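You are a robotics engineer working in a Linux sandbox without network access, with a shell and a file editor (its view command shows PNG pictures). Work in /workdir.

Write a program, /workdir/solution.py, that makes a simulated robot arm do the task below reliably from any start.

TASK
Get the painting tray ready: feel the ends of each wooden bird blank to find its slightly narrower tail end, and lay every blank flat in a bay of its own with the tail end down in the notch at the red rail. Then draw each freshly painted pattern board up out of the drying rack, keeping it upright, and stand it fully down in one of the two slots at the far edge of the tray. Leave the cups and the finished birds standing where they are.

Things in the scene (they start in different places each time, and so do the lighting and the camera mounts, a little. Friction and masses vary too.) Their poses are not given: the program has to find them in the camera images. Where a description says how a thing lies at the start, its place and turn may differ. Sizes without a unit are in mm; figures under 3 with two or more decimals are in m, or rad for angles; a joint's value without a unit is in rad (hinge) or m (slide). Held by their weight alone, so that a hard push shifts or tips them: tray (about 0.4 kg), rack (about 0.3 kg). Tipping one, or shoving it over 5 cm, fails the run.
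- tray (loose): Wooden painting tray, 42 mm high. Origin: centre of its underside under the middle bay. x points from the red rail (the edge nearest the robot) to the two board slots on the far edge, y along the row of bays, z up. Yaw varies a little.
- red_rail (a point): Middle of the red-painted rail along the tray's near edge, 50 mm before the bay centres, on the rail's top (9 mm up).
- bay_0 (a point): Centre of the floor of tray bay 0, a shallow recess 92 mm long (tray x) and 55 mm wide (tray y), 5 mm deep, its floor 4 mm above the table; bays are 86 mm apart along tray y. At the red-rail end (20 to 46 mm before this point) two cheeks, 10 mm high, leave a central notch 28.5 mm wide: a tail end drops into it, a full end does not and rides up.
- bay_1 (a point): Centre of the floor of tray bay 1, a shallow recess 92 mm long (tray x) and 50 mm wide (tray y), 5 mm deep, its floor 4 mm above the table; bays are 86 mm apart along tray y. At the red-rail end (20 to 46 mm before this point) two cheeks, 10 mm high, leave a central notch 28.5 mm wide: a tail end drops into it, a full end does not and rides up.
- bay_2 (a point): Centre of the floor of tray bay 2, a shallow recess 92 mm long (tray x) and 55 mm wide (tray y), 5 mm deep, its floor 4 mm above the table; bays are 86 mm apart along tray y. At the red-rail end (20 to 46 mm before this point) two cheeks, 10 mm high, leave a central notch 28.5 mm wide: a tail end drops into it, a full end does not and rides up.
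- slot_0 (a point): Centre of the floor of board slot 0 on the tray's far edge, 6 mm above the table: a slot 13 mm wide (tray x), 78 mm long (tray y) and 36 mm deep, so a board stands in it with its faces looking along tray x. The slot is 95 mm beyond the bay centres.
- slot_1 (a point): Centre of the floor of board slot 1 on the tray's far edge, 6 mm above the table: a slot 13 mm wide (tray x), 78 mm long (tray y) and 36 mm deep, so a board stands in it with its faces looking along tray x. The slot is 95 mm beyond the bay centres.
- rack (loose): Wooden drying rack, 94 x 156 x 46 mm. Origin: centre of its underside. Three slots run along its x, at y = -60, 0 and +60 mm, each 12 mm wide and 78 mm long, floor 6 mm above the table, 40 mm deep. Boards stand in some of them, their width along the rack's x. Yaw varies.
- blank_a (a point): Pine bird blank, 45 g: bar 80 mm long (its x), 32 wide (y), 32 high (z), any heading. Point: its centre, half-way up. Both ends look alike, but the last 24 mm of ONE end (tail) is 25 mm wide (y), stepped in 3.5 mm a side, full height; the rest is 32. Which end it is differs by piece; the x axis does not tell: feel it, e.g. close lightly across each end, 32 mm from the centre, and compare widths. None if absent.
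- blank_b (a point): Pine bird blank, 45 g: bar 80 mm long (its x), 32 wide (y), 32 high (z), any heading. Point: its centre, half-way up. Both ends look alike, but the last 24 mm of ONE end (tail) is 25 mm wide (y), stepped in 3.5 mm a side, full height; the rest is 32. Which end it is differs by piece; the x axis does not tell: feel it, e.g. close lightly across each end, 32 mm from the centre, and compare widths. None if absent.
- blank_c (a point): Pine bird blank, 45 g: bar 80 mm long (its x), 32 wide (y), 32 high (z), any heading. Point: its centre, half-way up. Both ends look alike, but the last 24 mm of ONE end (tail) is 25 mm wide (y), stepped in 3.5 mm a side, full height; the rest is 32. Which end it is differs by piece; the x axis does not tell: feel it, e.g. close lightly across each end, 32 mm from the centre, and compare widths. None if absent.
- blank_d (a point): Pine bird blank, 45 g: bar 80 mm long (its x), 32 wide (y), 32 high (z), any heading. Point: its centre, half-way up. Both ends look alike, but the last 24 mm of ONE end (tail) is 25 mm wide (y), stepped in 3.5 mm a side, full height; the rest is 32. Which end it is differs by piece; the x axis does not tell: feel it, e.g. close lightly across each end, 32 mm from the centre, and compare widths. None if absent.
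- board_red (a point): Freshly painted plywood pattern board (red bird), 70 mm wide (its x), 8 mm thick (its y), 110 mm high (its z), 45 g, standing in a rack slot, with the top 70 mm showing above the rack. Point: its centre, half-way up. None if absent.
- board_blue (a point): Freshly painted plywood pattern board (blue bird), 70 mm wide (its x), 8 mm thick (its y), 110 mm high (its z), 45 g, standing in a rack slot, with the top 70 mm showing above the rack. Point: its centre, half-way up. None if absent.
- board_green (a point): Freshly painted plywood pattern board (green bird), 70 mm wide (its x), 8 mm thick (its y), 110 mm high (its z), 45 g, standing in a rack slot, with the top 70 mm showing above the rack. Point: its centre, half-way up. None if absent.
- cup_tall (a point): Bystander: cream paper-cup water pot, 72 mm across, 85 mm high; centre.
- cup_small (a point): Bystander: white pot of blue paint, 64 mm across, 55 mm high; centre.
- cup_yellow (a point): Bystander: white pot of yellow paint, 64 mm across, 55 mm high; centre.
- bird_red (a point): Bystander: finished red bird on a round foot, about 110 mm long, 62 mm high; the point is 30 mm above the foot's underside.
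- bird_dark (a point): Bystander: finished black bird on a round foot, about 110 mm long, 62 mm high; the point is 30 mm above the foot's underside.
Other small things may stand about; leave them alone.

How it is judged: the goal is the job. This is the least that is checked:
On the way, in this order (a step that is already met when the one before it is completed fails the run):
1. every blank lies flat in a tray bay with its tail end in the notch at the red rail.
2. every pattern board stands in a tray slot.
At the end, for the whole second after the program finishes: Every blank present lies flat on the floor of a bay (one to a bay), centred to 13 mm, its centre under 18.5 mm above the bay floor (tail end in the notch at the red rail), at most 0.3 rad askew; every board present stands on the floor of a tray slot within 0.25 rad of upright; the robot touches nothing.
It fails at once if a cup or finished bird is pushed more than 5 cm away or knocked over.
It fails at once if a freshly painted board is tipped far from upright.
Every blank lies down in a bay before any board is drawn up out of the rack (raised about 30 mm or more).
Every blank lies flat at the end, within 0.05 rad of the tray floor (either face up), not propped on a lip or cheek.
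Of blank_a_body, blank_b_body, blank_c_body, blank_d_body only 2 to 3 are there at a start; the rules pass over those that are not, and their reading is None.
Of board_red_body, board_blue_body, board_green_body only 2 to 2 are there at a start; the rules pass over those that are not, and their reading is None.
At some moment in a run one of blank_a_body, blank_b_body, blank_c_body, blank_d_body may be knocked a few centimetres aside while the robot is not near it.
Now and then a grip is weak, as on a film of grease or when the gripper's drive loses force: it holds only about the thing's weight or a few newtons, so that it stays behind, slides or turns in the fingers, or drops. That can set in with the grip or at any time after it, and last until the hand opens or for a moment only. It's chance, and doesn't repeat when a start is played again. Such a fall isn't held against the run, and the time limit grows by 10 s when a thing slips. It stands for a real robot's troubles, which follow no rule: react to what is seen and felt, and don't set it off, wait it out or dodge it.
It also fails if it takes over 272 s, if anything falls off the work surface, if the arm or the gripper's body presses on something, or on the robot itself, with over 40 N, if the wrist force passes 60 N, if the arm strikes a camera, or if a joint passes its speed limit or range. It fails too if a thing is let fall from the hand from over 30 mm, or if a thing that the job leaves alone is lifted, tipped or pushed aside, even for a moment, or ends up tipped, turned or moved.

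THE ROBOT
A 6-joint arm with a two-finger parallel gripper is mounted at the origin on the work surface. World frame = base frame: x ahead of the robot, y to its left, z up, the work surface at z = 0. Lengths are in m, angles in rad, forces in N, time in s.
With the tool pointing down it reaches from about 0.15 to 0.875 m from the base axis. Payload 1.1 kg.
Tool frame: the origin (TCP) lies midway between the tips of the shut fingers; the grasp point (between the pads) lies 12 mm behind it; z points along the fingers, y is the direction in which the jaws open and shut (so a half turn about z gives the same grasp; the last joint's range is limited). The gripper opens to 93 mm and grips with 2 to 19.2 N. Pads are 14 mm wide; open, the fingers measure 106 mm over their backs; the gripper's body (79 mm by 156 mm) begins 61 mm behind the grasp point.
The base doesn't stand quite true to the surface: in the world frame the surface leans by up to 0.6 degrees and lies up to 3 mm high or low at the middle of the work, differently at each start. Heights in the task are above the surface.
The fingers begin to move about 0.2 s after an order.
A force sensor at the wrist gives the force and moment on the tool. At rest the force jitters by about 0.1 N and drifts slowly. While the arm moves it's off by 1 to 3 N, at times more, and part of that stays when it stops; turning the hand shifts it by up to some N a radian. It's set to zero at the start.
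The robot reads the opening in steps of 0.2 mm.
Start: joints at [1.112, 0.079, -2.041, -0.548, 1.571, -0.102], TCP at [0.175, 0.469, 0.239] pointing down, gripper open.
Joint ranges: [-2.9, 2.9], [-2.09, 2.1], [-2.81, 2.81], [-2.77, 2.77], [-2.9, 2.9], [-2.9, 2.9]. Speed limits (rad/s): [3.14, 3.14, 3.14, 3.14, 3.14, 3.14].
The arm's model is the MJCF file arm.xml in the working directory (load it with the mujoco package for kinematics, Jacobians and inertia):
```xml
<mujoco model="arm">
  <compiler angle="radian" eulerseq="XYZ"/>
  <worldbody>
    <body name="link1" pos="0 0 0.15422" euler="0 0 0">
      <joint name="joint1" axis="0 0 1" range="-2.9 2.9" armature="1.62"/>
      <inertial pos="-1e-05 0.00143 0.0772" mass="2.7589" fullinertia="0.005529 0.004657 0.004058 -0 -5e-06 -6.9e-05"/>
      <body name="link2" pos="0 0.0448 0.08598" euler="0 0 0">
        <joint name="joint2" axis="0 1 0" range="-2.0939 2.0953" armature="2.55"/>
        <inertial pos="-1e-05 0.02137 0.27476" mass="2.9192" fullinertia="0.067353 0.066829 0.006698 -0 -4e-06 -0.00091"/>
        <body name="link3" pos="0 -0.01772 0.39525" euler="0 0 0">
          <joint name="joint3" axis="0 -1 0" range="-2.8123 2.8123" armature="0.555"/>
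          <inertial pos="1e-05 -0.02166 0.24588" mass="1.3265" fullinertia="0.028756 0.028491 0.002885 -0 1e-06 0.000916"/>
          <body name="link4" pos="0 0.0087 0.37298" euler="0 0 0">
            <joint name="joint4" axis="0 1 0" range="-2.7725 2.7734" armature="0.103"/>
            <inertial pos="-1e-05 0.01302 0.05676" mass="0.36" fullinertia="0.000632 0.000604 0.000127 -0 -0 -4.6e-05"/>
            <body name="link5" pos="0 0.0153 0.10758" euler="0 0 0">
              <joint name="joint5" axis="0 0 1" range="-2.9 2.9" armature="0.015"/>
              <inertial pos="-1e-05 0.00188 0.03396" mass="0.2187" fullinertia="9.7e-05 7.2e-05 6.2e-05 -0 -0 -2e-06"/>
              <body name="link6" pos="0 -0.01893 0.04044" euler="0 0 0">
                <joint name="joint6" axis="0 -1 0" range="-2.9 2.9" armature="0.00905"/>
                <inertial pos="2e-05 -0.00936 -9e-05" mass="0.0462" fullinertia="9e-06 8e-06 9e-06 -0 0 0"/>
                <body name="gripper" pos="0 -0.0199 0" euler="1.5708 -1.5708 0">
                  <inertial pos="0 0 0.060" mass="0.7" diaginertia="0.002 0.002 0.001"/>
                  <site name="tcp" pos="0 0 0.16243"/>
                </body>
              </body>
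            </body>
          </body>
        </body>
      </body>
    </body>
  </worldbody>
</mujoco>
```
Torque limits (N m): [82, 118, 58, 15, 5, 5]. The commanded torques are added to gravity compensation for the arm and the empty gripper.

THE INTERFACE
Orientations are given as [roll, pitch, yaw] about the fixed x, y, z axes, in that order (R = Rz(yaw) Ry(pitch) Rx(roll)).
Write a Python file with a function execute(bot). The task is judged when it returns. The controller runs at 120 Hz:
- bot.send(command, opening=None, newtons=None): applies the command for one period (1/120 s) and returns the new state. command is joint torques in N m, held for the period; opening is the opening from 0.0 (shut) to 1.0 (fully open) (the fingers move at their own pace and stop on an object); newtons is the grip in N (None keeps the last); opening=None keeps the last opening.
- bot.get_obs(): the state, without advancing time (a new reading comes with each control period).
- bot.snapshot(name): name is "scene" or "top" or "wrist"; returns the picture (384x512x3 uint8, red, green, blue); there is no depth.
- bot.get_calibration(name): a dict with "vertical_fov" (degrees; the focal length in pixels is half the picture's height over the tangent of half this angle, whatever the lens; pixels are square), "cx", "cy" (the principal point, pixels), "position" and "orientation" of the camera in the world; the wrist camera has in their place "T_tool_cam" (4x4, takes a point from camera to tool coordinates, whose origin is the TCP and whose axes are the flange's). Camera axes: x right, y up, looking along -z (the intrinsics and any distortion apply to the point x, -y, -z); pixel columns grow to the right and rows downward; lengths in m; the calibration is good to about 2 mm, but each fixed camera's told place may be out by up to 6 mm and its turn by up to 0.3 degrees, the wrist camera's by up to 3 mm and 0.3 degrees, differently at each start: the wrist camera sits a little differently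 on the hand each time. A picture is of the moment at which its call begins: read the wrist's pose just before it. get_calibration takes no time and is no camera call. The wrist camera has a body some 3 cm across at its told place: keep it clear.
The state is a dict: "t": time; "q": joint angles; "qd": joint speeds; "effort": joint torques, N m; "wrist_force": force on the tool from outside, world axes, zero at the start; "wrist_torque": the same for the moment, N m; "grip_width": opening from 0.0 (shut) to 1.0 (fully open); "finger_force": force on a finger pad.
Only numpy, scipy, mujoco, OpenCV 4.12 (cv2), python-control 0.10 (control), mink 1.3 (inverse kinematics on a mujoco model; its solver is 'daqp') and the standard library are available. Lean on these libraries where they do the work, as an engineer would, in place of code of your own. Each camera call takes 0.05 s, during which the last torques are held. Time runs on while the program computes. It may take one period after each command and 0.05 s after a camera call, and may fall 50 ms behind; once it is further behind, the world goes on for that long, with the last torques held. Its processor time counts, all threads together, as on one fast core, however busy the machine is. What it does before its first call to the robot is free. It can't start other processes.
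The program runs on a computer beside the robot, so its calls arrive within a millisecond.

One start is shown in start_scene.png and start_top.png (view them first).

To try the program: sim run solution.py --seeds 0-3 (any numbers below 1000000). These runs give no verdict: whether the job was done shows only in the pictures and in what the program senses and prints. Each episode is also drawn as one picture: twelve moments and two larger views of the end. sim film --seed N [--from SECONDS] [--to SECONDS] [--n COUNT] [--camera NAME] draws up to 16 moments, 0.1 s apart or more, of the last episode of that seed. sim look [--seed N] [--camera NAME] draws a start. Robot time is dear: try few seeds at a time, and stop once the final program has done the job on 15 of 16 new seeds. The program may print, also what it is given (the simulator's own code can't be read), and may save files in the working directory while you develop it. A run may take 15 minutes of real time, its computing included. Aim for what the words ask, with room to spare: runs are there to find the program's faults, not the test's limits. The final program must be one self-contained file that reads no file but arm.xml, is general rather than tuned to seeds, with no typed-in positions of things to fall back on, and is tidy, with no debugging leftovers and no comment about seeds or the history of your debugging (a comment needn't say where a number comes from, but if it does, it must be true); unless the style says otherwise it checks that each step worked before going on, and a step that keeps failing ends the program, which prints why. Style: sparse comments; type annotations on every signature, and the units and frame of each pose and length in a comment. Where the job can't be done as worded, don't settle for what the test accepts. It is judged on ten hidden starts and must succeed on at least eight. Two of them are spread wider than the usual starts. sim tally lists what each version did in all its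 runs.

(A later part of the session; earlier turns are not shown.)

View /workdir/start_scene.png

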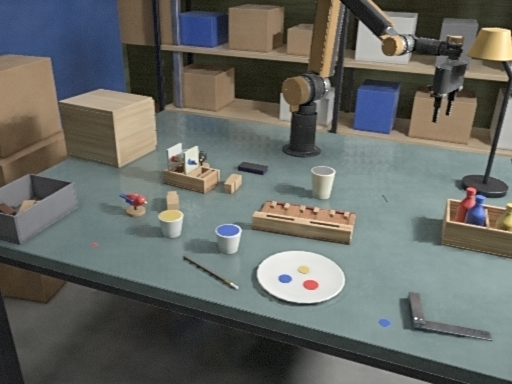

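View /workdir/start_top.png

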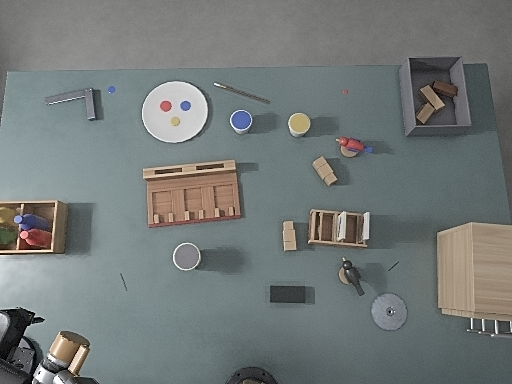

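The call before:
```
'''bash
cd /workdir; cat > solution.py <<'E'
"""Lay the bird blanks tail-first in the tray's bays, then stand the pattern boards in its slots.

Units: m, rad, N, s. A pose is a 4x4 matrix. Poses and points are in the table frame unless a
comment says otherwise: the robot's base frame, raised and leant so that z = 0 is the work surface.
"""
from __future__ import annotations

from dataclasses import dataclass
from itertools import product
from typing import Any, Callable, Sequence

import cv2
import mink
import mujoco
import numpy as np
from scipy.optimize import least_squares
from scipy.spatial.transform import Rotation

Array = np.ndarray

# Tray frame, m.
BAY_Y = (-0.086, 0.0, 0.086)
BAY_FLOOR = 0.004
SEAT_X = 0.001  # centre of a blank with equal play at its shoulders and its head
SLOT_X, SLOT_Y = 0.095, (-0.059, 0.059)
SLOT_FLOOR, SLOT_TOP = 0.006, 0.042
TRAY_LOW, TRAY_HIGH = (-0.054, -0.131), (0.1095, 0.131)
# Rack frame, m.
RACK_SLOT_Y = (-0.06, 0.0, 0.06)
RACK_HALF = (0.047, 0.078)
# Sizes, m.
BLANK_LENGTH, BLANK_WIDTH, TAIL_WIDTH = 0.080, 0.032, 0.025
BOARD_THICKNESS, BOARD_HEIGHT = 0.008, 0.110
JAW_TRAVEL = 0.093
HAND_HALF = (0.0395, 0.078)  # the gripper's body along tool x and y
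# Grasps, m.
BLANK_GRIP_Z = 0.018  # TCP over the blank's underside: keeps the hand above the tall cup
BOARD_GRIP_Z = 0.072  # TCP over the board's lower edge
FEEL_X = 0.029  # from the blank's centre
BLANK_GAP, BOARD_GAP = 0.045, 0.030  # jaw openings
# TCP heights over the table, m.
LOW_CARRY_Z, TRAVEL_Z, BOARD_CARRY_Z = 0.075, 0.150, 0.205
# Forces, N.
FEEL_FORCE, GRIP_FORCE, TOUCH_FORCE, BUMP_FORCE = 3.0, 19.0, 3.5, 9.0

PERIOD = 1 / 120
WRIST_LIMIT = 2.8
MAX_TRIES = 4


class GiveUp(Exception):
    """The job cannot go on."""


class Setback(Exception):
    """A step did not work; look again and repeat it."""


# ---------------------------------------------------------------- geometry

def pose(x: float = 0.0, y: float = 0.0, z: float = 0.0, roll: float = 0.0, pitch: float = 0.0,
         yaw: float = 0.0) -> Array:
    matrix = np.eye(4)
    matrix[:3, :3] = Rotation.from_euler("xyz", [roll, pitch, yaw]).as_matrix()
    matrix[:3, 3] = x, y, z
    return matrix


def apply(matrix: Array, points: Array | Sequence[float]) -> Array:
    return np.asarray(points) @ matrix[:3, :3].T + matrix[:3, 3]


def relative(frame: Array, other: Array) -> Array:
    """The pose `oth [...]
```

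View /workdir/m.png

```text
0.5007851123809814 [443.402  266.9007   0.       0.       0.      -0.1047] [ 534.     -384.        0.        0.        0.        0.2094]
0.3969235420227051 0.0
[440.7699 271.357    0.       0.       0.      -0.1441] [ 539.3952 -389.5159    0.        0.        0.        0.2493]
0.39920520782470703
[441.537  271.1821   0.       0.       0.      -0.1432] [ 540.3852 -389.2005    0.        0.        0.        0.248 ] 0.7200555675569527 0.53808740285667 [-1.4237  0.7206  0.0128  0.0007 -0.0034 -0.0001] [ 0.      0.      1.9825  0.0068 -0.0023  0.    ]
[  1.8782 -58.9162   6.       0.       0.      -0.0003] 0.24390339527954208
[ 1.4623  0.2336  6.      0.      0.     -0.0006] 0.6977821913273751
[ 0.2711 60.311   6.      0.      0.     -0.0054] 0.889823717948718
0.042144060134887695 [576.7887 -17.5418   0.       0.       0.       0.4613] 0.689119170984456 True [576.108  -17.0451  -2.8991  -0.0008   0.0096   0.465 ]
0.04473114013671875 [576.6659 -17.6985   0.       0.       0.       0.4608] 0.69375 True [575.1157 -18.0043  -3.2193   0.0176   0.0265   0.4622]
0.0509953498840332 [576.647  -17.7743   0.       0.       0.       0.4605] 0.6125 True [575.4903 -18.7271  -3.1773  -0.0057   0.0327   0.4638]
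0.04873967170715332 [576.6767 -17.5549   0.       0.       0.       0.4556] 0.6651785714285714 True [573.854  -17.451   -4.6338   0.0355   0.0442   0.461 ]
axis 0 {(-54.0, 9): (-0.0, 146), (-46.0, 4): (-1.12, 17), (-46.0, 9): (0.03, 122), (-46.0, 14): (0.1, 48), (-20.0, 4): (-0.94, 10), (-20.0, 14): (-0.14, 58), (80.5, 42): (-0.34, 186), (88.5, 42): (0.38, 100), (101.5, 42): (-0.14, 95), (109.5, 0): (-0.03, 50), (109.5, 4): (0.01, 100), (109.5, 42): (0.14, 169)}
axis 1 {(-131.0, 4): (-0.78, 8), (-131.0, 9): (-0.29, 52), (-131.0, 42): (0.25, 25), (-113.5, 14): (1.19, 13), (-100.25, 14): (1.22, 13), (-98.0, 42): (0.56, 10), (-71.75, 14): (0.06, 18), (-58.5, 14): (-0.88, 15), (-25.0, 14): (-1.05, 16), (-20.0, 42): (-0.02, 10), (-14.25, 14): (0.41, 18), (14.25, 14): (-0.21, 20), (20.0, 42): (0.63, 12), (25.0, 9): (1.52, 9), (25.0, 14): (1.64, 15), (58.5, 14): (1.18, 17), (71.75, 14): (0.04, 14), (98.0, 42): (-0.09, 9), (100.25, 14): (-0.05, 17), (113.5, 14): (-1.15, 18), (131.0, 4): (0.4, 15), (131.0, 9): (0.01, 73), (131.0, 42): (-0.19, 22)}
axis 0 {(-47.0, 46): (1.64, 51), (-39.0, 46): (-0.1, 60), (39.0, 46): (-0.18, 71), (47.0, 0): (-0.08, 51), (47.0, 6): (0.35, 100), (47.0, 46): (-2.14, 71)}
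axis 1 {(-78.0, 0): (0.1, 17), (-78.0, 6): (0.04, 21), (-78.0, 46): (0.04, 12), (-72.0, 6): (0.44, 15), (-72.0, 46): (-0.54, 40), (-66.0, 6): (0.98, 15), (-66.0, 46): (-0.55, 44), (-54.0, 46): (0.1, 47), (-48.0, 46): (0.47, 44), (-12.0, 46): (-0.02, 40), (-6.0, 46): (-0.18, 17), (6.0, 46): (0.64, 35), (12.0, 6): (0.59, 29), (12.0, 46): (1.05, 26), (48.0, 46): (-0.47, 46), (54.0, 46): (-0.89, 43), (66.0, 46): (1.34, 21), (72.0, 46): (0.53, 11), (78.0, 46): (0.26, 9)}
```

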